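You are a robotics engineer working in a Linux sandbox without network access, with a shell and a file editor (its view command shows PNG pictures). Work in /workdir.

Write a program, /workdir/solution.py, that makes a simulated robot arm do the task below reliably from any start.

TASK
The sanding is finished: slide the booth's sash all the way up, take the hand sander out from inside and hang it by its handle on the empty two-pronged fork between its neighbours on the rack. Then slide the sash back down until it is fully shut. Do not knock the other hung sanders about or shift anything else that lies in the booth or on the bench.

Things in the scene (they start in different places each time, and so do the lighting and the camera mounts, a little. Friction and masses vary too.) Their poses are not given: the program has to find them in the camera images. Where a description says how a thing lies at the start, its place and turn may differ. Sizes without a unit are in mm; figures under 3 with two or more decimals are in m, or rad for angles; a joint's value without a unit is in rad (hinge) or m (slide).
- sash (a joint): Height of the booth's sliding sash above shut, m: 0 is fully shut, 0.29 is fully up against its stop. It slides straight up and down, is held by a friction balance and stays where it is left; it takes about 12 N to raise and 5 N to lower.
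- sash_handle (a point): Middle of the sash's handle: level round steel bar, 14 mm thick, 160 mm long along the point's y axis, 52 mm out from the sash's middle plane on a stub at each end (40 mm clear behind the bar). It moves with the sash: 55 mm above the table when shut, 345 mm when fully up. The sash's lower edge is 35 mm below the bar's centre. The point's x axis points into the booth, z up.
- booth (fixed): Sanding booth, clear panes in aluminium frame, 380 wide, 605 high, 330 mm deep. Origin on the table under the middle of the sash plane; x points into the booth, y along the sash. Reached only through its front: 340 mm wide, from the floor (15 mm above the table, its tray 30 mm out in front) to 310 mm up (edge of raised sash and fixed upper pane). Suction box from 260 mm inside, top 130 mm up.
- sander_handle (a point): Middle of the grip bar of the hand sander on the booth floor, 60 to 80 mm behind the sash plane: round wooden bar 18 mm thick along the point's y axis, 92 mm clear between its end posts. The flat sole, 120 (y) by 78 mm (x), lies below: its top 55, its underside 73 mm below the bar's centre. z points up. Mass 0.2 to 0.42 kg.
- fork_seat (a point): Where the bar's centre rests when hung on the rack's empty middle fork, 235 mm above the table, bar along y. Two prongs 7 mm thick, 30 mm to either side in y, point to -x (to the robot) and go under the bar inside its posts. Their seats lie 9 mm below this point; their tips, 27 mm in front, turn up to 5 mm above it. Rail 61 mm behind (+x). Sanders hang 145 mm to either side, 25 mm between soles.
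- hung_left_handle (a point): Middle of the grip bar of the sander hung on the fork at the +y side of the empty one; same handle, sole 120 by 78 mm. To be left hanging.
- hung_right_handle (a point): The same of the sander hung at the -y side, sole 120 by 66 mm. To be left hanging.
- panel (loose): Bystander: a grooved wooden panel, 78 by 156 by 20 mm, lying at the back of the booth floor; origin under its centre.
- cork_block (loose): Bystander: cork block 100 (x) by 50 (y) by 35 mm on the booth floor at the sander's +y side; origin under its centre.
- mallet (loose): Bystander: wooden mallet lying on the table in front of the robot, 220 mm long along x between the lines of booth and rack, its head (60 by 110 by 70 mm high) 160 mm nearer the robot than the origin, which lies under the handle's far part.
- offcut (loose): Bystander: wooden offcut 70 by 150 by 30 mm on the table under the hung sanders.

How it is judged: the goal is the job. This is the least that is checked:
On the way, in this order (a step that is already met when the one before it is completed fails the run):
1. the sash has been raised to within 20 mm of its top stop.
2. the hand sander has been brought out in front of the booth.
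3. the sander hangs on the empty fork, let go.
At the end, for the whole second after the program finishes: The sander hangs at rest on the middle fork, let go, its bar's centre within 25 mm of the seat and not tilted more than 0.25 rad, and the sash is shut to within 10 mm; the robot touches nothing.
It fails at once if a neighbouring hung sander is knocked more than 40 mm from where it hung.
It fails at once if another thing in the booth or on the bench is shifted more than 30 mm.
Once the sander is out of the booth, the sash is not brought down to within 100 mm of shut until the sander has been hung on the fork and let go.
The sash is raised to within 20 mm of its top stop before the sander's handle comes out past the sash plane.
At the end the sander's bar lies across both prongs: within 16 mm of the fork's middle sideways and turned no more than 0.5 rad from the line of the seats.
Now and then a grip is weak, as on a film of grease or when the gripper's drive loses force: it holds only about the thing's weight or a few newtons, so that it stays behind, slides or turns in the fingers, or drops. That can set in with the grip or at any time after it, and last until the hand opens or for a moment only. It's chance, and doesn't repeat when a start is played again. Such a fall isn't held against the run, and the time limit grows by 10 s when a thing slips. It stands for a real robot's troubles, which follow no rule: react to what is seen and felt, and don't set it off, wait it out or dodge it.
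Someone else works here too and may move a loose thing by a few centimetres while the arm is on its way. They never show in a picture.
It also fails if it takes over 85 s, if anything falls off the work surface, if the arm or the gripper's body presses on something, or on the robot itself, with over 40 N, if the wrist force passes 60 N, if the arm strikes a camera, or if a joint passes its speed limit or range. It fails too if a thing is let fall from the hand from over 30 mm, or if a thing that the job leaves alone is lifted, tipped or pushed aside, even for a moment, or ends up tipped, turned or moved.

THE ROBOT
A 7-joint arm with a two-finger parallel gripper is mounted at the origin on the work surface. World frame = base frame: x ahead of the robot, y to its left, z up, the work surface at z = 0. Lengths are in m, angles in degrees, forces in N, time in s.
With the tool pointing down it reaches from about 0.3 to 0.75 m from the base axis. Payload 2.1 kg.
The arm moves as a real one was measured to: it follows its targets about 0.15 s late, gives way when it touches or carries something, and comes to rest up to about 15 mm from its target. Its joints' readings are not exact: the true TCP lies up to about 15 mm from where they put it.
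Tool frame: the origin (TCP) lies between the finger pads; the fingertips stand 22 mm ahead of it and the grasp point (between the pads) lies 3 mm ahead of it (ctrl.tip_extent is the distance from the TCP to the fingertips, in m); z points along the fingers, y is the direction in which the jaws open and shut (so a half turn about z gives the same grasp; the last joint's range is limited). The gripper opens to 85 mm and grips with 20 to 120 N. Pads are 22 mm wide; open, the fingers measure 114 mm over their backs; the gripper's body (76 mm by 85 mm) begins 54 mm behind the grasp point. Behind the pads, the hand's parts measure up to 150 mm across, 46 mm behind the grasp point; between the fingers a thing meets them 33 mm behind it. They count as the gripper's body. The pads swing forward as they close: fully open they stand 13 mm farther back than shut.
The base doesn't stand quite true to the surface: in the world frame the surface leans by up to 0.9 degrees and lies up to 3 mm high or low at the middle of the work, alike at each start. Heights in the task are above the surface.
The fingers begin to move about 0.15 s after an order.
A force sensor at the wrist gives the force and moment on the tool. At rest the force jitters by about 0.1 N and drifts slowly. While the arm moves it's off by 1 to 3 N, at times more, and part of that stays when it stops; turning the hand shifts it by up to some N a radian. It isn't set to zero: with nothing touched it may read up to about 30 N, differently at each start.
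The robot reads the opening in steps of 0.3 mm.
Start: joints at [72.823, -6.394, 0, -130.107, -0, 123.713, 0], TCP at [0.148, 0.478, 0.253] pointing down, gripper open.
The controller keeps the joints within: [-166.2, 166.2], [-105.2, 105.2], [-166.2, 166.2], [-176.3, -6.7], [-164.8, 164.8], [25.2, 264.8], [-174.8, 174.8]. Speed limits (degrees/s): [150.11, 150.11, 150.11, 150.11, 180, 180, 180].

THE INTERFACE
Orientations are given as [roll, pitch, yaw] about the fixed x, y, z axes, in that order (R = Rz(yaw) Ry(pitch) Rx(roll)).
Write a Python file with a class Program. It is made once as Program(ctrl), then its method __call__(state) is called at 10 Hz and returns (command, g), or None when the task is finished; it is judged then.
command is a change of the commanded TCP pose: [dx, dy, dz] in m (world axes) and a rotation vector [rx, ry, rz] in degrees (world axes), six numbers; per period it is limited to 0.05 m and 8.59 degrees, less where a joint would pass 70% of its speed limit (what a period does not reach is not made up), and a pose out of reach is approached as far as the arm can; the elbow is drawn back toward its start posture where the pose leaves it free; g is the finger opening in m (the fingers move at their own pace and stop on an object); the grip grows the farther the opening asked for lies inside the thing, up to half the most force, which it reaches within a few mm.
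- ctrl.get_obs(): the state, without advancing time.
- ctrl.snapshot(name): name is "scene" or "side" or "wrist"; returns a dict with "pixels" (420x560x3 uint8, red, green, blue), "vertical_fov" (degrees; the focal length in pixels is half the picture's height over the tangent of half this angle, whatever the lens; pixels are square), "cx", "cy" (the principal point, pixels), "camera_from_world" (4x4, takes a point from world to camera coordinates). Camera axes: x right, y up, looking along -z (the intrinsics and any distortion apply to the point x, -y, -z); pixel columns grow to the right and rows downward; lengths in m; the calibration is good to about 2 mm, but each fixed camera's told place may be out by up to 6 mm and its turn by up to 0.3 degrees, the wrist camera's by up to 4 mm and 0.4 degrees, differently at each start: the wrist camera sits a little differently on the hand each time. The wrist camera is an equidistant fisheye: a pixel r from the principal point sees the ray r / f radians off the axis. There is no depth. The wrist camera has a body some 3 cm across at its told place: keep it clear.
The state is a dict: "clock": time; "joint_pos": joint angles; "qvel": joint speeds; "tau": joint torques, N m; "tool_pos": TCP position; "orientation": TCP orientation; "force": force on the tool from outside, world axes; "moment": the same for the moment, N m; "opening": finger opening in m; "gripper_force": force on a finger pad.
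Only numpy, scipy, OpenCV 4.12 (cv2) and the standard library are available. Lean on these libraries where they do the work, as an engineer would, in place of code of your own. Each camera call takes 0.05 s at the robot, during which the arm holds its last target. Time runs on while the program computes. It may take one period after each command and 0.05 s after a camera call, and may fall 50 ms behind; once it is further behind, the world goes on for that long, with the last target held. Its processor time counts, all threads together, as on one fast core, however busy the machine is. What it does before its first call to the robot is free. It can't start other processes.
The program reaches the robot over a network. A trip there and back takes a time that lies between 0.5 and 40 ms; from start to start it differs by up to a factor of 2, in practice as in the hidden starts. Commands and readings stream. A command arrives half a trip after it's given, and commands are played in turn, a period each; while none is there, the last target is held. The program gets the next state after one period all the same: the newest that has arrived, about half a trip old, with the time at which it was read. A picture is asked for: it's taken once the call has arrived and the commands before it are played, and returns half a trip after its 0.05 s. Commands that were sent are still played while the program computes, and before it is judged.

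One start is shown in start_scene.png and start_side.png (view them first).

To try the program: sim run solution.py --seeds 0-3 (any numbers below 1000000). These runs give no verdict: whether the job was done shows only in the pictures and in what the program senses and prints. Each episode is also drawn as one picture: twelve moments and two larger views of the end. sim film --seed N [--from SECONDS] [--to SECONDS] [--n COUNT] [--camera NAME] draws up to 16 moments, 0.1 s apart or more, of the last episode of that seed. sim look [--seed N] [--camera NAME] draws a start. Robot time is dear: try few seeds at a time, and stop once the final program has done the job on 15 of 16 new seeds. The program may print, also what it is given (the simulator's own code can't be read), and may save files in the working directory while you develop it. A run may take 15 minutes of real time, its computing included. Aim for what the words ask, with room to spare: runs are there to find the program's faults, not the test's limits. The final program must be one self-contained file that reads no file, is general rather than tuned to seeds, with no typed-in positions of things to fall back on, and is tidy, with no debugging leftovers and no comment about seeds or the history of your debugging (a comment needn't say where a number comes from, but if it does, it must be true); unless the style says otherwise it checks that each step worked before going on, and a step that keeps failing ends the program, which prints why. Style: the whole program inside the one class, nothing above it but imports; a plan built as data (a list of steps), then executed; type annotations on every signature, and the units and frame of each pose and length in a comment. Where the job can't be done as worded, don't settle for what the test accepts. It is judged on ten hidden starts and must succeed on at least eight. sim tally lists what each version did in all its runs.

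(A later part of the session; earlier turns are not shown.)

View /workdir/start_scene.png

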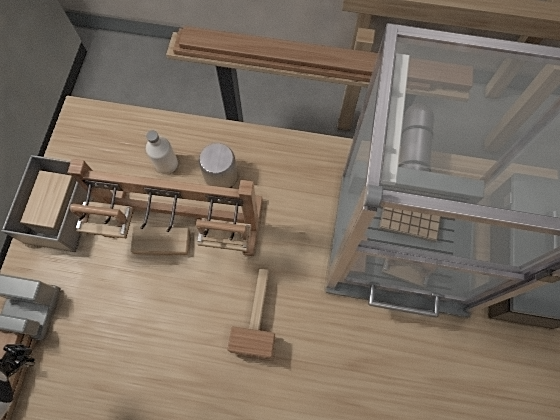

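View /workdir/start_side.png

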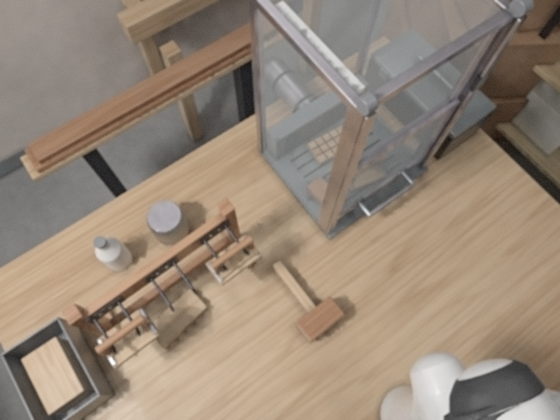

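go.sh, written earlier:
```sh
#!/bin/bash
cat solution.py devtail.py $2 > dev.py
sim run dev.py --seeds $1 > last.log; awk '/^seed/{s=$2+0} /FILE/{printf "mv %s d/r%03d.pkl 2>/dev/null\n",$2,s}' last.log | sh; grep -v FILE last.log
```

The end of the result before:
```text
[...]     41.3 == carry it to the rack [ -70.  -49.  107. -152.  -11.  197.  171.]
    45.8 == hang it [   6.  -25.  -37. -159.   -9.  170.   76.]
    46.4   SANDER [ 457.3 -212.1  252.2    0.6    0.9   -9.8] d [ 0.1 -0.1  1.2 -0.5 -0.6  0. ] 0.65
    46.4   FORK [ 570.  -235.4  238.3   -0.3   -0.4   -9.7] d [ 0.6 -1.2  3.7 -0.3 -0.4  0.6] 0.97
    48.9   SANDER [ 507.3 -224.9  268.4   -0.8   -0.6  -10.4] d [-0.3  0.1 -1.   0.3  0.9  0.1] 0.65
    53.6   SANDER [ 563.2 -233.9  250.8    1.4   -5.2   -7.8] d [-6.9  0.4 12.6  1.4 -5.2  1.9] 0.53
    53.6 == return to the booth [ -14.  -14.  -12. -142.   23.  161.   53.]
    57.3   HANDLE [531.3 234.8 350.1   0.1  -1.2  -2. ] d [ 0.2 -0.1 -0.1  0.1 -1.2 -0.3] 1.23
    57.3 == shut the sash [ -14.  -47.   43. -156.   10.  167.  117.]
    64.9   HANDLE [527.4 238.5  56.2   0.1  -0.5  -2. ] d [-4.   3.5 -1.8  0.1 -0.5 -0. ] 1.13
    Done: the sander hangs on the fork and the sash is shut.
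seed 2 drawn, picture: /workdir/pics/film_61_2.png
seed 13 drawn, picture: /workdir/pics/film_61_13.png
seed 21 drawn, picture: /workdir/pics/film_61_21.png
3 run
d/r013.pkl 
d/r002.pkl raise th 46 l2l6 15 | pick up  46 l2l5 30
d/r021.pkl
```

```bash
cd /workdir && cat -n solution.py
```

```bash
cd /workdir && cat go.sh devtail.py weak3.py z5.py; sim tally | tail -40
```

```text
     1	import itertools
     2	from collections import Counter, deque
     3	from collections.abc import Callable, Generator, Sequence
     4	from functools import partial
     5	from types import SimpleNamespace
     6	from typing import Any, NamedTuple
     7	
     8	import cv2
     9	import numpy as np
    10	from scipy.optimize import Bounds, differential_evolution, least_squares
    11	from scipy.spatial.transform import Rotation, Slerp
    12	
    13	
    14	class Program:
    15	    """Raises the sash, hangs the sander on the empty fork and shuts the sash.
    16	
    17	    Things are found by fitting edge models to pictures: roughly with the fixed
    18	    cameras, then with the wrist camera, whose errors the hand shares.
    19	
    20	    Unless a comment says otherwise, a pose is a 4x4 matrix in the world frame,
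    21	    lengths are in m, angles in degrees and forces in N. The frames of booth,
    22	    handle, sander and fork are the task's: x away from the robot, y along the
    23	    bar, z up. "Pitch" is how far the fingers point below the horizontal.
    24	    """
    25	
    26	    Action = Generator[tuple[np.ndarray, float], None, Any]
    27	
    28	    class Setback(Exception):
    29	        """A step did not work."""
    30	
    31	    class Step(NamedTuple):
    32	        name: str
    33	        action: Callable
    34	        resume: str  # the step to go on from when this one fails
    35	        tries: int
    36	
    37	    class Shape(NamedTuple):
    38	        """What a thing looks like, as lines in mm in its own frame, each mirrored in y."""
    39	        edges: tuple  # (x0, y0, z0, x1, y1, z1, radius, weight); a line with a radius is a round rod
    40	        tints: tuple = ()  # (x0, y0, z0, x1, y1, z1, radius, score for being red, score for being bright)
    41	        halves: tuple = (1, -1)  # the signs of y to use
    42	
    43	    BOOTH = Shape((
    44	        (-30, 0, 15, -30, 190, 15, 0, 2), (-30, 190, 15, -12, 190, 15, 0, 2),  # tray
    45	        (30, 189, 15, 250, 189, 15, 0, 1),
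    46	        (-12, 190, 40, -12, 190, 590, 0, 0.5), (-12, 170, 40, -12, 170, 590, 0, 0.5),  # post
    47	        (6, 0, 605, 6, 160, 605, 0, 1), (5, 0, 585, 5, 160, 585, 0, 1),  # roof frame
    48	        (25, 0, 605, 25, 160, 605, 0, 1),
    49	        (40, 170, 605, 260, 170, 605, 0, 1), (40, 190, 605, 260, 190, 605, 0, 1),
    50	    ), (
    51	        (-22, 100, 15, -22, 180, 15, 0, -0.1, 0), (-42, 100, 0, -42, 180, 0, 0, 0.1, 0),  # tray, bench
    52	        (15, 0, 605, 15, 160, 605, 0, -0.05, 0.1), (40, 180, 605, 260, 180, 605, 0, 0, 0.1),  # roof frame
    53	    ))
    54	    HANDLE = Shape((
    55	        (0, 0, 0, 0, 78, 0, 7, 1), (8, 80, 0, 38, 80, 0, 7, 3),  # bar and stub
    56	        (47, 0, -7, 47, 62, -7, 0, 1), (57, 0, -7, 57, 62, -7, 0, 0.7),  # the sash's lower rail
    57	        (47, 100, -7, 47, 150, -7, 0, 0.7), (47, 0, -35, 47, 150, -35, 0, 0.5),
    58	        (43, 66, 12, 43, 94, 12, 0, 1), (43, 66, 12, 43, 66, -12, 0, 1.5),  # the stub's plate
    59	        (43, 94, 12, 43, 94, -12, 0, 1),
    60	    ), (  # polished metal is grey and bright on top and mirrors the bench in front
    61	        (-3, 0, 6, -3, 76, 6, 0, -0.1, 0.15), (-7, 0, -2, -7, 76, -2, 0, 0.1, -0.1),  # bar
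    62	        (12, 80, 6, 36, 80, 6, 0, -0.2, 0.1), (43, 69, -4, 43, 69, -10, 0, 0.05, -0.05),  # stub, plate
    63	        (43, 91, -4, 43, 91, -10, 0, 0.05, -0.05),
    64	        (47, 0, -14, 47, 60, -14, 0, 0.2, -0.05), (52, 0, -7, 52, 60, -7, 0, -0.1, 0.1),  # rail
    65	    ))
    66	    FORK = Shape((
    67	        (-27.5, 30, 2.5, -14, 30, -12.5, 3.3, 1), (-14, 30, -12.5, 12, 30, -12.5, 3.3, 1.5),  # prong
    68	        (12, 30, -12.5, 40, 30, -5, 3.3, 1.5),
    69	        (59, 0, 17, 59, 42, 17, 0, 1), (57, 0, -17.5, 57, 42, -17.5, 0, 1),  # plate
    70	        (58, 42, -17, 58, 42, 17, 0, 2.5), (57, 11, 7.5, 57, 13, 7.5, 4, 3),  # its end, a screw
    71	        (58, 103, 0, 58, 103, 17, 0, 1.5), (59, 103, 17, 59, 187, 17, 0, 0.4),  # next plate
    72	    ), (
    73	        (-26, 30, 1, -14, 30, -12, 0, -0.05, -0.05), (-12, 30, -12, 30, 30, -8, 0, -0.1, -0.05),  # prong
    74	        (57, 0, 14, 57, 38, 14, 0, -0.1, -0.1), (57, 0, -13, 57, 20, -13, 0, -0.1, -0.1),  # plate
    75	        (57, 39, -14, 57, 39, 14, 0, -0.15, -0.05), (57, 11, 7.5, 57, 13, 7.5, 0, 0, 0.1),  # its end, a screw
    76	        (61, 0, 23, 61, 42, 23, 0, 0.15, 0.1), (61, 47, -14, 61, 47, 16, 0, 0.2, 0.1),  # rail round it
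    77	    ))
    78	    RACK = Shape(FORK.edges + (
    79	        (12, 115, -12.5, 40, 115, -5, 3.3, 1), (12, 175, -12.5, 40, 175, -5, 3.3, 1),  # next prongs
    80	        (0, 90, 0, 0, 200, 0, 9, 1),  # hung bar
    81	        (61, 42, -28, 61, 103, -28, 0, 1), (80, 0, 38, 80, 200, 38, 0, 1),  # rail
    82	    ), FORK.tints + ((0, 95, 0, 0, 195, 0, 0, 0.2, 0),))
    83	    SANDER = Shape((
    84	        (0, 0, 0, 0, 55, 0, 8.6, 0.8), (-8, 55.4, 2, 0, 55.4, 8, 0, 3),  # bar
    85	        (0, 50.7, -14, 0, 50.7, -42, 6, 0.8),  # post
    86	        (-18.4, 38, -47.5, -18.4, 47, -47.5, 0, 2.5), (-18, 37.2, -47.5, 5, 37.2, -47.5, 0, 1.8),  # its foot
    87	        (-39, 0, -67, -39, 58, -67, 0, 1), (-38.7, 0, -55.5, -38.7, 58, -55.5, 0, 0.7),  # sole
    88	        (38.7, 0, -55.5, 38.7, 42, -55.5, 0, 1.6),
    89	        (-37, 59, -60, 37, 59, -60, 0, 0.4), (-39, 58.5, -55, -39, 58.5, -70, 0, 2),
    90	        (-33, 49.3, -49.3, -19, 49.3, -49.3, 0, 3), (-33, 57.1, -49.3, -10, 57.1, -49.3, 0, 1.4),  # paper clamp
    91	        (-33.6, 50, -49.3, -33.6, 57, -49.3, 0, 7), (20, 57.1, -49.3, 33, 57.1, -49.3, 0, 2.4),
    92	        (33.6, 50, -49.3, 33.6, 57, -49.3, 0, 3),
    93	    ), (
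    94	        (0, 0, 0, 0, 54, 0, 7, 0.04, 0.01), (0, 0, 0, 0, 44, 0, 10.5, -0.035, -0.01),  # bar and what is round it
    95	        (-8, 51, -10, -8, 51, -42, 0, 0.09, 0), (0, 50.7, -16, 0, 50.7, -34, 9, -0.03, 0.01),  # post, likewise
    96	        (-32, 53, -49, -20, 53, -49, 0, -0.08, 0.01), (22, 53, -49, 32, 53, -49, 0, -0.04, 0),  # clamp
    97	        (-36, 0, -55, -36, 45, -55, 0, 0, 0.05), (33, 0, -55, 33, 30, -55, 0, 0.03, 0.03),  # sole
    98	        (-39, 0, -63, -39, 58, -63, 0, 0.03, 0.03), (-39, 0, -70, -39, 58, -70, 0, -0.03, -0.08),  # its face, paper
    99	    ))
   100	    PADS = Shape((  # fully open, in the tool frame
   101	        (-10, 42.7, 6, 10, 42.7, 6, 0, 1), (11, 42.7, 5, 11, 42.7, -22, 0, 1),
   102	        (-10.5, 44.4, 5, -10.5, 44.4, -26, 0, 1), (-10.5, 43, 5.5, -10.5, 49, 5.5, 0, 2),
   103	        (-10.5, 49.5, 5, -10.5, 49.5, -10, 0, 0.5),
   104	    ))
   105	
   106	    PERIOD = 0.1  # s
   107	    UNSEEN = np.array([0.9, 0.6, 0.3, 0.1])  # share of the last commands not yet in the readings
   108	    OPEN, WIDE, AJAR, SHUT = 0.085, 0.06, 0.048, 0.0  # finger openings, m
   109	    EMPTY = 0.006  # an opening under this means that there is no bar between the fingers, m
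   110	    HANDLE_X, HANDLE_SHUT, HANDLE_UP = -0.052, 0.055, 0.345  # sash handle, m, booth frame
   111	    FLOOR, SEAT = 0.015, 0.235  # booth floor and fork seat, m above the bench
   112	    BAR = 0.073  # the sander's bar, m above its sole's underside
   113	    SHOULDER = 0.333  # world z of the robot's shoulder, m
   114	    OVER_TIPS = 0.028  # the bar's height over the seat as it passes the prongs' tips, m
   115	
   116	    def __init__(self, ctrl: Any) -> None:
   117	        self.ctrl = ctrl
   118	        self.plan = [
   119	            self.Step("survey", self._survey, "survey", 2),
   120	            self.Step("go to the booth", self._go_to_booth, "go to the booth", 2),
   121	            self.Step("raise the sash", partial(self._slide_sash, self.HANDLE_UP), "raise the sash", 4),
   122	            self.Step("pick up the sander", self._pick, "pick up the sander", 4),
   123	            self.Step("carry it to the rack", self._carry, "pick up the sander", 3),
   124	            self.Step("hang it", self._hang, "pick up the sander", 4),
   125	            self.Step("return to the booth", self._return_to_booth, "return to the booth", 2),
   126	            self.Step("shut the sash", partial(self._slide_sash, self.HANDLE_SHUT), "shut the sash", 4),
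   127	        ]
   128	        self.run = self._execute()
   129	        self.state: dict = {}
   130	        self.hand = np.eye(4)  # TCP pose as read
   131	        self.aim = np.eye(4)  # TCP pose as wanted
   132	        self.sent = deque([np.zeros(6)] * len(self.UNSEEN), maxlen=len(self.UNSEEN))
   133	        self.grip = self.OPEN
   134	        self.zero = np.zeros(3)  # force reading with nothing touched, world axes
   135	        self.told_mount = self.mount = np.eye(4)  # wrist camera in the tool frame: told, measured
   136	        self.side = 1.0  # sign of the booth's y; the wrist camera is kept on that side of the hand
   137	        self.booth = self.handle = self.fork = self.sander = np.eye(4)  # poses as last known
   138	        self.held: np.ndarray | None = None  # the sander in the tool frame while it is gripped
   139	
   140	    def __call__(self, state: dict) -> tuple[np.ndarray, float] | None:
   141	        self.state = state
   142	        self.hand = self._pose(*state["tool_pos"], *state["orientation"])
   143	        return next(self.run, None)
   144	
   145	    def _execute(self) -> Action:
   146	        """Runs the plan; a step that keeps failing ends the program."""
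   147	        names = [step.name for step in self.plan]
   148	        failures: Counter = Counter()
   149	        index = 0
   150	        while index < len(self.plan):
   151	            step = self.plan[index]
   152	            try:
   153	                yield from step.action()
   154	                index += 1
   155	            except self.Setback as why:
   156	                failures[step.name] += 1
   157	                print(f"{self.state['clock']:.1f} s: could not {step.name}: {why}")
   158	                if failures[step.name] >= step.tries:
   159	                    print(f"Giving up: '{step.name}' failed {step.tries} times.")
   160	                    return
   161	                index = names.index(step.resume)
   162	        print("Done: the sander hangs on the fork and the sash is shut.")
   163	
   164	    # ---------------------------------------------------------- steps: the sash
   165	
   166	    def _survey(self) -> Action:
   167	        """Finds booth and rack with the fixed cameras, and the wrist camera's true mount from the fingers."""
   168	        self.aim = self.hand
   169	        self._tare()
   170	        yield from self._send(np.zeros(6))
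   171	        shot = self.ctrl.snapshot("wrist")
   172	        self.told_mount = np.linalg.inv(shot["camera_from_world"] @ self.hand)
   173	        pads = self._find("fingers", self.PADS, [self._view(shot, fisheye=True)], self.hand,
   174	                          (6, 6, 6, 0.05, 0.05, 0.05), (1.5, 1.5, 2, 9, 9, 9), least=0.35, spacing=2)
   175	        self.mount = np.linalg.inv(pads) @ self.hand @ self.told_mount
   176	
   177	        views = [self._view(self.ctrl.snapshot(name), fisheye=False) for name in ("scene", "side")]
   178	        ahead = self._pose(0.55, 0, 0)  # middle of the searched part of the bench
   179	        self.booth = self._level(self._find("booth", self.BOOTH, views, ahead, (160, 420, 3, 0.5, 0.5, 16),
   180	                                            (8, 12, 9, 9, 9, 4), least=0.3, spacing=20))
   181	        self.fork = self._level(self._find("rack", self.RACK, views, ahead @ self._pose(0, 0, self.SEAT),
   182	                                           (160, 420, 3, 0.5, 0.5, 20), (8, 8, 9, 9, 9, 4), least=0.33, spacing=10))
   183	        self.side = float(np.sign(self.booth[1, 3]))
   184	        self.sander = self.booth @ self._pose(0.08, 0, self.FLOOR + self.BAR)  # says where to look for it
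   185	
   186	    def _go_to_booth(self) -> Action:
   187	        """Goes to the booth and finds the handle, at whatever height the sash has been left."""
   188	        path = [self._tool(self.booth, 52, -0.115, -0.02, 0.215)]
   189	        if self.aim[1, 3] > 0.4:  # tipping the hand forward ahead of the base leaves the elbow clear of the sash
   190	            front = min(self.booth[0, 3] - 0.12, self.fork[0, 3] - 0.09, 0.42)
   191	            path.insert(0, self._tool(self._pose(front, 0.1, 0.33, 0, 0, 10), 65))
   192	        yield from self._move(*path, speed=0.3, arm=0.26)
   193	        self.handle = self.booth @ self._pose(self.HANDLE_X, 0, 0.105)  # middle of the searched heights
   194	        yield from self._see_handle(28, 72)
   195	        yield from self._face_handle()
   196	        yield from self._see_handle(12, 15)
   197	
   198	    def _slide_sash(self, height: float) -> Action:
   199	        """Takes the handle, slides it to its stop at `height` (booth frame) and lets go."""
   200	        self.grip = self.AJAR
   201	        pitch = self._sash_pitch()
   202	        try:
   203	            self._tare()
   204	            yield from self._move(self._tool(self.handle, pitch, back=0.035), self._tool(self.handle, pitch),
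   205	                                  speed=0.1, settle=0.003)
   206	            yield from self._close(0.014)
   207	            yield from self._push_to_stop(1 if height == self.HANDLE_UP else -1, self.booth[2, 3] + height)
   208	        except self.Setback:
   209	            yield from self._leave_handle()
   210	            raise
   211	        stop = self.handle[2, 3]
   212	        yield from self._leave_handle()
   213	        if abs(self.handle[2, 3] - stop) > 0.015:
   214	            raise self.Setback("the handle is not where the hand stopped")
   215	
   216	    def _push_to_stop(self, way: int, end: float) -> Action:
   217	        """Moves the gripped handle up (way 1) or down (-1) until its stop, near world z `end`, is felt."""
   218	        stop_force = 21 if way > 0 else 13
   219	        given = np.zeros(2)  # how far the hand has given way sideways, world x and y
   220	        heights = deque([np.inf] * 3, maxlen=3)  # the TCP's last world z
   221	        speed = 0.0  # m/s
   222	        pitch = self._pitch_of(self.aim)
   223	        for _ in range(90):
   224	            if self.state["opening"] < self.EMPTY:
   225	                raise self.Setback("the handle slipped out of the fingers")
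   226	            force = self._force()
   227	            heights.append(self.hand[2, 3])
   228	            self.handle[2, 3] = self.hand[2, 3]
   229	            left = way * (end - self.hand[2, 3])
   230	            if left < 0.03 and -way * force[2] > stop_force and abs(heights[-1] - heights[0]) < 0.002:
   231	                return
   232	            if left < -0.035 or np.linalg.norm(force) > 38:
   233	                raise self.Setback("the sash's stop was not felt where it should be")
   234	            speed = min(speed + 0.03, float(np.clip(3 * (left - way * self._unseen()[2]), 0.04, 0.14)))
< truncated lines 235-578 >
...from self._halt()
   579	                return True
   580	            if np.linalg.norm(self._force()) > limit:
   581	                yield from self._halt()
   582	                yield from self._relax()
   583	                raise self.Setback("the hand ran into something")
   584	            error = self._gap(self.aim, self.hand) - self._unseen()
   585	            behind = np.linalg.norm(error[:3]) > 0.02 or np.linalg.norm(error[3:]) > 6
   586	            waited += behind or now == times[-1]
   587	            if now == times[-1]:
   588	                miss = self._gap(self.aim, self.hand)
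   589	                if np.linalg.norm(miss[:3]) < settle and np.linalg.norm(miss[3:]) < 500 * settle:
   590	                    return False
   591	                if waited > 15 and np.linalg.norm(miss[:3]) < settle + 0.004:
   592	                    return False
   593	            if waited > 40:
   594	                self.aim = self.hand
   595	                raise self.Setback("the arm does not get there")
   596	            pace = min(pace + 0.3, 0.3 if behind else 1.0, np.sqrt(5 * (times[-1] - now)))
   597	            now = min(times[-1], now + pace * self.PERIOD)
   598	            goal = self._pose(*(np.interp(now, times, knots[:, axis, 3]) for axis in range(3)))
   599	            goal[:3, :3] = turns(now).as_matrix()
   600	            command = self._gap(goal, self.aim) + 0.4 * error
   601	            self.aim = goal
   602	            yield from self._send(command)
   603	
   604	    def _halt(self) -> Action:
   605	        """Takes back what the arm has not done yet, so that it stays where it is."""
   606	        self.aim = self.hand
   607	        yield from self._send(-self._unseen())
   608	
   609	    def _relax(self) -> Action:
   610	        """Gives way until the force on the hand is small."""
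   611	        for _ in range(15):
   612	            force = self._force()
   613	            if np.linalg.norm(force) < 6:
   614	                break
   615	            yield from self._send(np.r_[force * (1.5e-4, 1.5e-4, 4e-4), 0, 0, 0])
   616	        self.aim = self.hand
   617	
   618	    def _close(self, width: float) -> Action:
   619	        """Grips a bar `width` thick."""
   620	        self.grip = self.SHUT
   621	        for tick in range(15):
   622	            before = self.state["opening"]
   623	            yield from self._send(np.zeros(6))
   624	            firm = self.state["gripper_force"] > 15
   625	            if tick > 3 and abs(before - self.state["opening"]) < 0.0005 and firm:
   626	                break
   627	        if not self.EMPTY < self.state["opening"] < width + 0.006:
   628	            raise self.Setback(f"the fingers shut to {1000 * self.state['opening']:.0f} mm, not on the bar")
   629	        if not firm:
   630	            raise self.Setback("the grip is weak")
   631	
   632	    def _open(self) -> Action:
   633	        self.grip = self.AJAR
   634	        for _ in range(12):
   635	            yield from self._send(np.zeros(6))
   636	            if self.state["opening"] > self.AJAR - 0.01:
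   637	                break
   638	        self.aim = self.hand
   639	
   640	    # ----------------------------------------------------------------- vision
   641	
   642	    def _look(self) -> Action:
   643	        """Returns the wrist camera's view once the arm has come to rest."""
   644	        for _ in range(6):
   645	            if np.abs(self.state["qvel"]).max() < 6:
   646	                break
   647	            yield from self._send(np.zeros(6))
   648	        shot = self.ctrl.snapshot("wrist")
   649	        tool = np.linalg.inv(self.told_mount @ shot["camera_from_world"])
   650	        view = self._view({**shot, "camera_from_world": np.linalg.inv(tool @ self.mount)}, True, hide_hand=True)
   651	        view.tool = tool
   652	        self.sent.extend([np.zeros(6)] * len(self.UNSEEN))
   653	        return view
   654	
   655	    @staticmethod
   656	    def _view(shot: dict, fisheye: bool, hide_hand: bool = False) -> SimpleNamespace:
   657	        """A picture's camera and its maps, from blurred to sharp.
   658	
   659	        A map's four channels are the edge strength as a vector at twice the
   660	        edge normal's angle, the redness against pale wood and the brightness.
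   661	        """
   662	        pixels = cv2.GaussianBlur(shot["pixels"].astype(np.float32), (0, 0), 0.9)
   663	        shades = cv2.transform(np.log(pixels + 25), np.float32([[0.33, 0.33, 0.33], [1.5, 0, -1.5], [2, -2, 0]]))
   664	        gx, gy = cv2.Sobel(shades, -1, 1, 0, scale=1 / 8), cv2.Sobel(shades, -1, 0, 1, scale=1 / 8)
   665	        xx, yy, xy = (cv2.transform(p, np.ones((1, 3), np.float32)) for p in (gx * gx, gy * gy, gx * gy))
   666	        raw = cv2.merge([xx - yy, 2 * xy])
   667	        blur = 3.0 if fisheye else 1.7  # pixels
   668	        edges = raw / (xx + yy + 0.05 ** 2)[..., None]
   669	        edges -= 0.7 * cv2.blur(edges, (round(10 * blur) | 1,) * 2)
   670	        red = np.log((pixels[..., 0] + 5) / (pixels[..., 1] + 5)) / 0.17 - 1
   671	        bright = 2.5 * (shades[..., 0] - cv2.blur(shades[..., 0], (round(25 * blur) | 1,) * 2))
   672	        sharp = np.dstack([edges, np.clip(red, -1, 1), np.clip(bright, -1, 1)])
   673	        if hide_hand:  # the hand is black and fills only the rows from 255 down
   674	            hand = (pixels[..., 0] < 60).astype(np.uint8)
   675	            hand[:255] = 0
   676	            hand = cv2.dilate(hand, np.ones((11, 11))) > 0
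   677	            raw[hand], sharp[hand] = 0, 0
   678	        return SimpleNamespace(
   679	            from_world=np.diag([1.0, -1, -1, 1]) @ shot["camera_from_world"], fisheye=fisheye,
   680	            focal=float(len(pixels) / 2 / np.tan(np.radians(shot["vertical_fov"]) / 2)),
   681	            centre=(float(shot["cx"]), float(shot["cy"])), raw=raw,
   682	            maps=[cv2.GaussianBlur(sharp, (0, 0), blur), cv2.GaussianBlur(sharp, (0, 0), blur / 2), sharp])
   683	
   684	    @staticmethod
   685	    def _sample(shape: Shape, spacing: float, base: np.ndarray) -> np.ndarray:
   686	        """Points about `spacing` mm apart on a shape moved by `base`.
   687	
   688	        A row holds place (m), direction, signed rod radius (m) and the weights of edge, red and bright.
   689	        """
   690	        lines = [(*line, 0, 0) for line in shape.edges] + [(*line[:7], 0, *line[7:]) for line in shape.tints]
   691	        points = []
   692	        for *ends, radius, edge, red, bright in lines:
   693	            a, b = np.reshape(ends, (2, 3)) / 1000
   694	            length = np.linalg.norm(b - a)
   695	            count = max(2, round(1000 * length / spacing))
   696	            for k, mirror, flank in itertools.product(range(count), shape.halves, (1, -1) if radius else (0,)):
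   697	                axes = base[:3, :3] * (1, mirror, 1)
   698	                points.append([*axes @ (a + (b - a) * (k + 0.5) / count), *axes @ (b - a) / length,
   699	                               flank * radius / 1000, edge * length / count, red / count, bright / count])
   700	        model = np.array(points, np.float32)
   701	        model[:, 7] /= model[:, 7].sum()
   702	        model[:, 8:] /= len(shape.halves)
   703	        return model
   704	
   705	    @staticmethod
   706	    def _shifted(guess: np.ndarray, offsets: np.ndarray) -> np.ndarray:
   707	        """Poses at offsets (x, y, z in mm, roll, pitch, yaw) in the frame of `guess`."""
   708	        offsets = np.reshape(offsets, (-1, 6))
   709	        poses = np.tile(np.eye(4), (len(offsets), 1, 1))
   710	        poses[:, :3, :3] = Rotation.from_euler("xyz", offsets[:, 3:], degrees=True).as_matrix()
   711	        poses[:, :3, 3] = offsets[:, :3] / 1000
   712	        return guess @ poses
   713	
   714	    @staticmethod
   715	    def _outline(model: np.ndarray, view: SimpleNamespace, poses: np.ndarray) -> tuple[np.ndarray, ...]:
   716	        """Pixel column, row and edge normal of each model point (columns) at each pose (rows)."""
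   717	        def project(x: np.ndarray, y: np.ndarray, z: np.ndarray) -> tuple[np.ndarray, np.ndarray]:
   718	            r = np.sqrt(x * x + y * y) + 1e-9
   719	            scale = view.focal * (np.arctan2(r, z) / r if view.fisheye else 1 / z)
   720	            return x * scale + view.centre[0], y * scale + view.centre[1]
   721	
   722	        seen = (view.from_world @ poses).astype(model.dtype)
   723	        x, y, z = (seen[:, i, :3] @ model[:, :3].T + seen[:, i, 3:] for i in range(3))
   724	        a, b, c = (seen[:, i, :3] @ model[:, 3:6].T for i in range(3))
   725	        sx, sy, sz = b * z - c * y, c * x - a * z, a * y - b * x  # from a rod's axis toward its outline
   726	        out = model[:, 6] / np.sqrt(sx * sx + sy * sy + sz * sz + 1e-12)
   727	        x, y, z = x + out * sx, y + out * sy, z + out * sz
   728	        u, v = project(x, y, z)
   729	        u_on, v_on = project(x + 1e-3 * a, y + 1e-3 * b, z + 1e-3 * c)
   730	        nu, nv = v_on - v, u - u_on
   731	        length = np.sqrt(nu * nu + nv * nv) + 1e-9
   732	        return u, v, nu / length, nv / length
   733	
   734	    @staticmethod
   735	    def _read(image: np.ndarray, u: np.ndarray, v: np.ndarray, nu: np.ndarray, nv: np.ndarray) -> np.ndarray:
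   736	        """A map's values at the pixels u, v; channel 1 becomes the strength of an edge with normal nu, nv."""
   737	        values = cv2.remap(image, u.astype(np.float32), v.astype(np.float32), cv2.INTER_LINEAR)
   738	        values[..., 1] = np.maximum(values[..., 0] * (nu * nu - nv * nv) + values[..., 1] * 2 * nu * nv, 0)
   739	        return values
   740	
   741	    def _score(self, model: np.ndarray, views: list, poses: np.ndarray, level: int) -> np.ndarray:
   742	        """How well the views show the model at each pose: about 0 for not at all, 1 for perfectly."""
   743	        weights = np.c_[np.zeros(len(model), np.float32), model[:, 7:]].ravel()
   744	        return np.concatenate([
   745	            np.mean([self._read(view.maps[level], *self._outline(model, view, batch)).reshape(len(batch), -1) @ weights
   746	                     for view in views], axis=0)
   747	            for batch in np.array_split(poses, len(poses) // 400 + 1)])
   748	
   749	    def _refine(self, model: np.ndarray, views: list, guess: np.ndarray, offset: np.ndarray,
   750	                reach: np.ndarray) -> np.ndarray:
   751	        """Draws the model onto the nearest edges by robust least squares; returns the new offset."""
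   752	        model = model[model[:, 7] > 0].astype(float)
   753	
   754	        def marks(view: SimpleNamespace, radius: int) -> tuple[np.ndarray, ...]:
   755	            u, v, nu, nv = self._outline(model, view, self._shifted(guess, offset))
   756	            across = np.arange(-radius, radius + 0.1, 0.5)[:, None]
   757	            slope = np.sqrt(self._read(view.raw, u + across * nu, v + across * nv, nu, nv)[..., 1])
   758	            peaks = np.zeros_like(slope)
   759	            peaks[1:-1] = slope[1:-1] * (slope[1:-1] >= np.maximum(slope[2:], slope[:-2]))
   760	            peaks /= peaks + 0.03
   761	            best = (peaks * np.exp(-0.7 * (across / radius) ** 2)).argmax(axis=0)
   762	            weight = peaks[best, np.arange(len(best))] * np.sqrt(model[:, 7] * len(model))
   763	            return u + across[best, 0] * nu, v + across[best, 0] * nv, nu, nv, weight
   764	
   765	        def misfit(offsets: np.ndarray) -> np.ndarray:
   766	            parts = [3 * np.atleast_2d(offsets) / reach]
   767	            for view, (mark_u, mark_v, nu, nv, weight) in zip(views, targets):
   768	                u, v, _, _ = self._outline(model, view, self._shifted(guess, offsets))
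   769	                error = ((u - mark_u) * nu + (v - mark_v) * nv) * weight
   770	                parts.append(error / (1 + (error / 0.8) ** 2) ** 0.25)
   771	            return np.hstack(parts)
   772	
   773	        def slopes(at: np.ndarray) -> np.ndarray:
   774	            values = misfit(at + np.vstack([np.zeros(6), 0.01 * np.eye(6)]))
   775	            return (values[1:] - values[0]).T / 0.01
   776	
   777	        for radius in (5, 3) if views[0].fisheye else (2, 2):
   778	            targets = [marks(view, radius) for view in views]
   779	            offset = least_squares(lambda at: misfit(at)[0], offset, slopes, x_scale=np.minimum(reach, 3),
   780	                                   max_nfev=6).x
   781	        return offset
   782	
   783	    def _fit(self, shape: Shape, views: list, guess: np.ndarray, reach: Sequence, step: Sequence,
   784	             spacing: float = 4, base: np.ndarray = np.eye(4), trust: float = 0) -> tuple[np.ndarray, float]:
   785	        """Best pose `guess @ offset @ base` of an edge model, and its score.
   786	
   787	        Offsets (mm and degrees, in the frame of `guess`) are tried out to `reach` on a grid of `step`;
   788	        the best are then narrowed down and refined. Straying from `guess` by several steps costs `trust`.
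   789	        """
   790	        def cost(offsets: np.ndarray, model: np.ndarray, level: int) -> np.ndarray:
   791	            near = np.exp(-((offsets.T / step) ** 2).sum(axis=-1) / 4)
   792	            return -self._score(model, views, self._shifted(guess, offsets.T), level) - trust * near
   793	
   794	        reach, step = np.array(reach, float), np.array(step, float)
   795	        sparse, dense = self._sample(shape, 3 * spacing, base), self._sample(shape, spacing, base)
   796	        axes = [np.arange(-(r // s), r // s + 1) * s for r, s in zip(reach, step)]
   797	        grid = np.stack(np.meshgrid(*axes), axis=-1).reshape(-1, 6)
   798	        best = grid[np.argsort(cost(grid.T, sparse, 0))[:40]]
   799	        scatter = np.minimum(step / 2, reach) * np.random.default_rng(0).uniform(-1, 1, best.shape)
   800	        search = differential_evolution(cost, Bounds(-reach, reach), (dense, 1), init=np.r_[best, best + scatter],
   801	                                        strategy="randtobest1bin", recombination=0.9, maxiter=40, tol=0.005,
   802	                                        vectorized=True, updating="deferred", polish=False, seed=0)
   803	        pose = self._shifted(guess, self._refine(dense, views, guess, search.x, reach))
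   804	        return pose[0] @ base, float(self._score(dense, views, pose, 2)[0])
   805	
   806	    def _find(self, name: str, shape: Shape, views: list, guess: np.ndarray, reach: Sequence, step: Sequence,
   807	              least: float = 0.45, **options: Any) -> np.ndarray:
   808	        """As _fit, but a score under `least` is a setback."""
   809	        pose, score = self._fit(shape, views, guess, reach, step, **options)
   810	        if score < least:
   811	            raise self.Setback(f"cannot see the {name}")
   812	        return pose
```

```text
#!/bin/bash
cat solution.py devtail.py $2 > dev.py
sim run dev.py --seeds $1 > last.log; awk '/^seed/{s=$2+0} /FILE/{printf "mv %s d/r%03d.pkl 2>/dev/null\n",$2,s}' last.log | sh; grep -v FILE last.log

import pickle, time, os
np.set_printoptions(precision=1, suppress=True, linewidth=200)
Base = Program
def show(T): return np.r_[T[:3,3]*1e3, Rotation.from_matrix(T[:3,:3]).as_euler('xyz',degrees=True)].round(1)
class Program(Base):
    def __init__(s, c):
        super().__init__(c); s.log=[]; s.fits=[]; s.tag=os.urandom(5).hex(); s.cur=''
        def wrap(st):
            def a():
                s.cur=st.name; print(f"{s.state['clock']:.1f} == {st.name}", s.state['joint_pos'].round()); yield from st.action()
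            return st._replace(action=a)
        s.plan=[wrap(x) for x in s.plan]
    def __call__(s, st):
        HOOK(s, st)
        r=super().__call__(st)
        s.log.append((st,s.aim.copy(),r,s.cur,s.zero))
        if len(s.log)==1: print('FILE',f'd/run_{s.tag}.pkl')
        s.out('log',s.log[-1])
        return r
    def out(s,k,x):
        with open(f'd/run_{s.tag}.pkl','ab') as f: pickle.dump((k,x),f)
    def _view(s, shot, fisheye, hide_hand=False):
        v=Base._view(shot,fisheye,hide_hand); v.shot=(shot,fisheye,hide_hand); return v
    def _fit(s, lines, views, guess, reach, step, spacing=4, base=np.eye(4), trust=0):
        p,sc=super()._fit(lines,views,guess,reach,step,spacing,base,trust)
        nm=[k for k in dir(Base) if isinstance(getattr(Base,k),Base.Shape) and getattr(Base,k).edges is lines.edges][0]
        print(f"{s.state['clock']:.1f}   {nm}", show(p), 'd', show(np.linalg.inv(guess)@p@np.linalg.inv(base)), round(sc,2))
        s.out('fit',(nm,[v.shot for v in views],guess.copy(),reach,step,spacing,base,p,sc,s.state['clock'])); return p,sc
def HOOK(s, st): pass
Dev=Program
class Program(Dev):
    done=None;until=0
    def __call__(s,st):
        r=super().__call__(st)
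        if s.done is None: s.done=set()
        x,y,z=st['tool_pos'];k=s.side;hit=None
        if r and r[1]==0 and st['gripper_force']>30:
            if s.cur[:5]=='raise' and z>.16: hit='c'
            if k>0 and s.cur[:5]=='carry' and (np.linalg.inv(s.booth)@s.hand)[0,3]<0.01: hit='a'
        if hit and hit not in s.done: s.done.add(hit);s.until=st['clock']+(.6 if hit=='c' else .4);s.g=.04 if hit=='c' else .0185;print('inject',hit,round(st['clock'],1))
        if r and st['clock']<s.until and r[1]==0: r=(r[0],s.g)
        return r
from z import *
ims=[]
for a in sys.argv[1:]:
    s,i=a.split(':');nm,shots,g,*_,p,sc,t=load(s)[1][int(i)]
    im=draw2(getattr(P,nm),shots[-1],p,2)[60:760,160:1060];im=np.clip(255*(im/255)**.7,0,255).astype(np.uint8);cv2.putText(im,f'{a} {t:.1f} {sc:.2f}',(5,25),0,.8,(0,255,255));ims.append(im)
sheet(ims,'big.png',2)
version 1, p0.py: 8 runs, on seeds 0-7; peak wrist force 0 N, highest fall 0 mm, largest shift of a thing to be left alone 0 mm
version 2, p0.py: 16 runs, on seeds 8-23; peak wrist force 0 N, highest fall 0 mm, largest shift of a thing to be left alone 0 mm
version 3, ex.py: 2 runs, on seeds 0-1; peak wrist force 2 N, highest fall 0 mm, largest shift of a thing to be left alone 0 mm
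version 4, dev.py: 2 runs, on seeds 0-1; peak wrist force 53 N, highest fall 0 mm, largest shift of a thing to be left alone 48 mm
version 5, dev.py: 4 runs, on seeds 0-3; peak wrist force 27 N, highest fall 0 mm, largest shift of a thing to be left alone 0 mm
version 6, dev.py: 4 runs, on seeds 2-3,13,22; peak wrist force 28 N, highest fall 1 mm, largest shift of a thing to be left alone 0 mm
version 7, dev.py: 4 runs, on seeds 7-8,17,22; peak wrist force 28 N, highest fall 0 mm, largest shift of a thing to be left alone 0 mm
version 8, dev.py: 6 runs, on seeds 4-6,9-11; peak wrist force 28 N, highest fall 0 mm, largest shift of a thing to be left alone 0 mm
version 9, dev.py: 4 runs, on seeds 12,14-16; peak wrist force 33 N, highest fall 100 mm, largest shift of a thing to be left alone 40 mm
version 10, dev.py: 4 runs, on seeds 5,13,15-16; peak wrist force 28 N, highest fall 86 mm, largest shift of a thing to be left alone 28 mm
version 11, dev.py: 4 runs, on seeds 15-16,18,23; peak wrist force 28 N, highest fall 108 mm, largest shift of a thing to be left alone 27 mm
version 12, dev.py: 3 runs, on seeds 2,13,21; peak wrist force 28 N, highest fall 9 mm, largest shift of a thing to be left alone 0 mm
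The program as it stands hasn't run.
```

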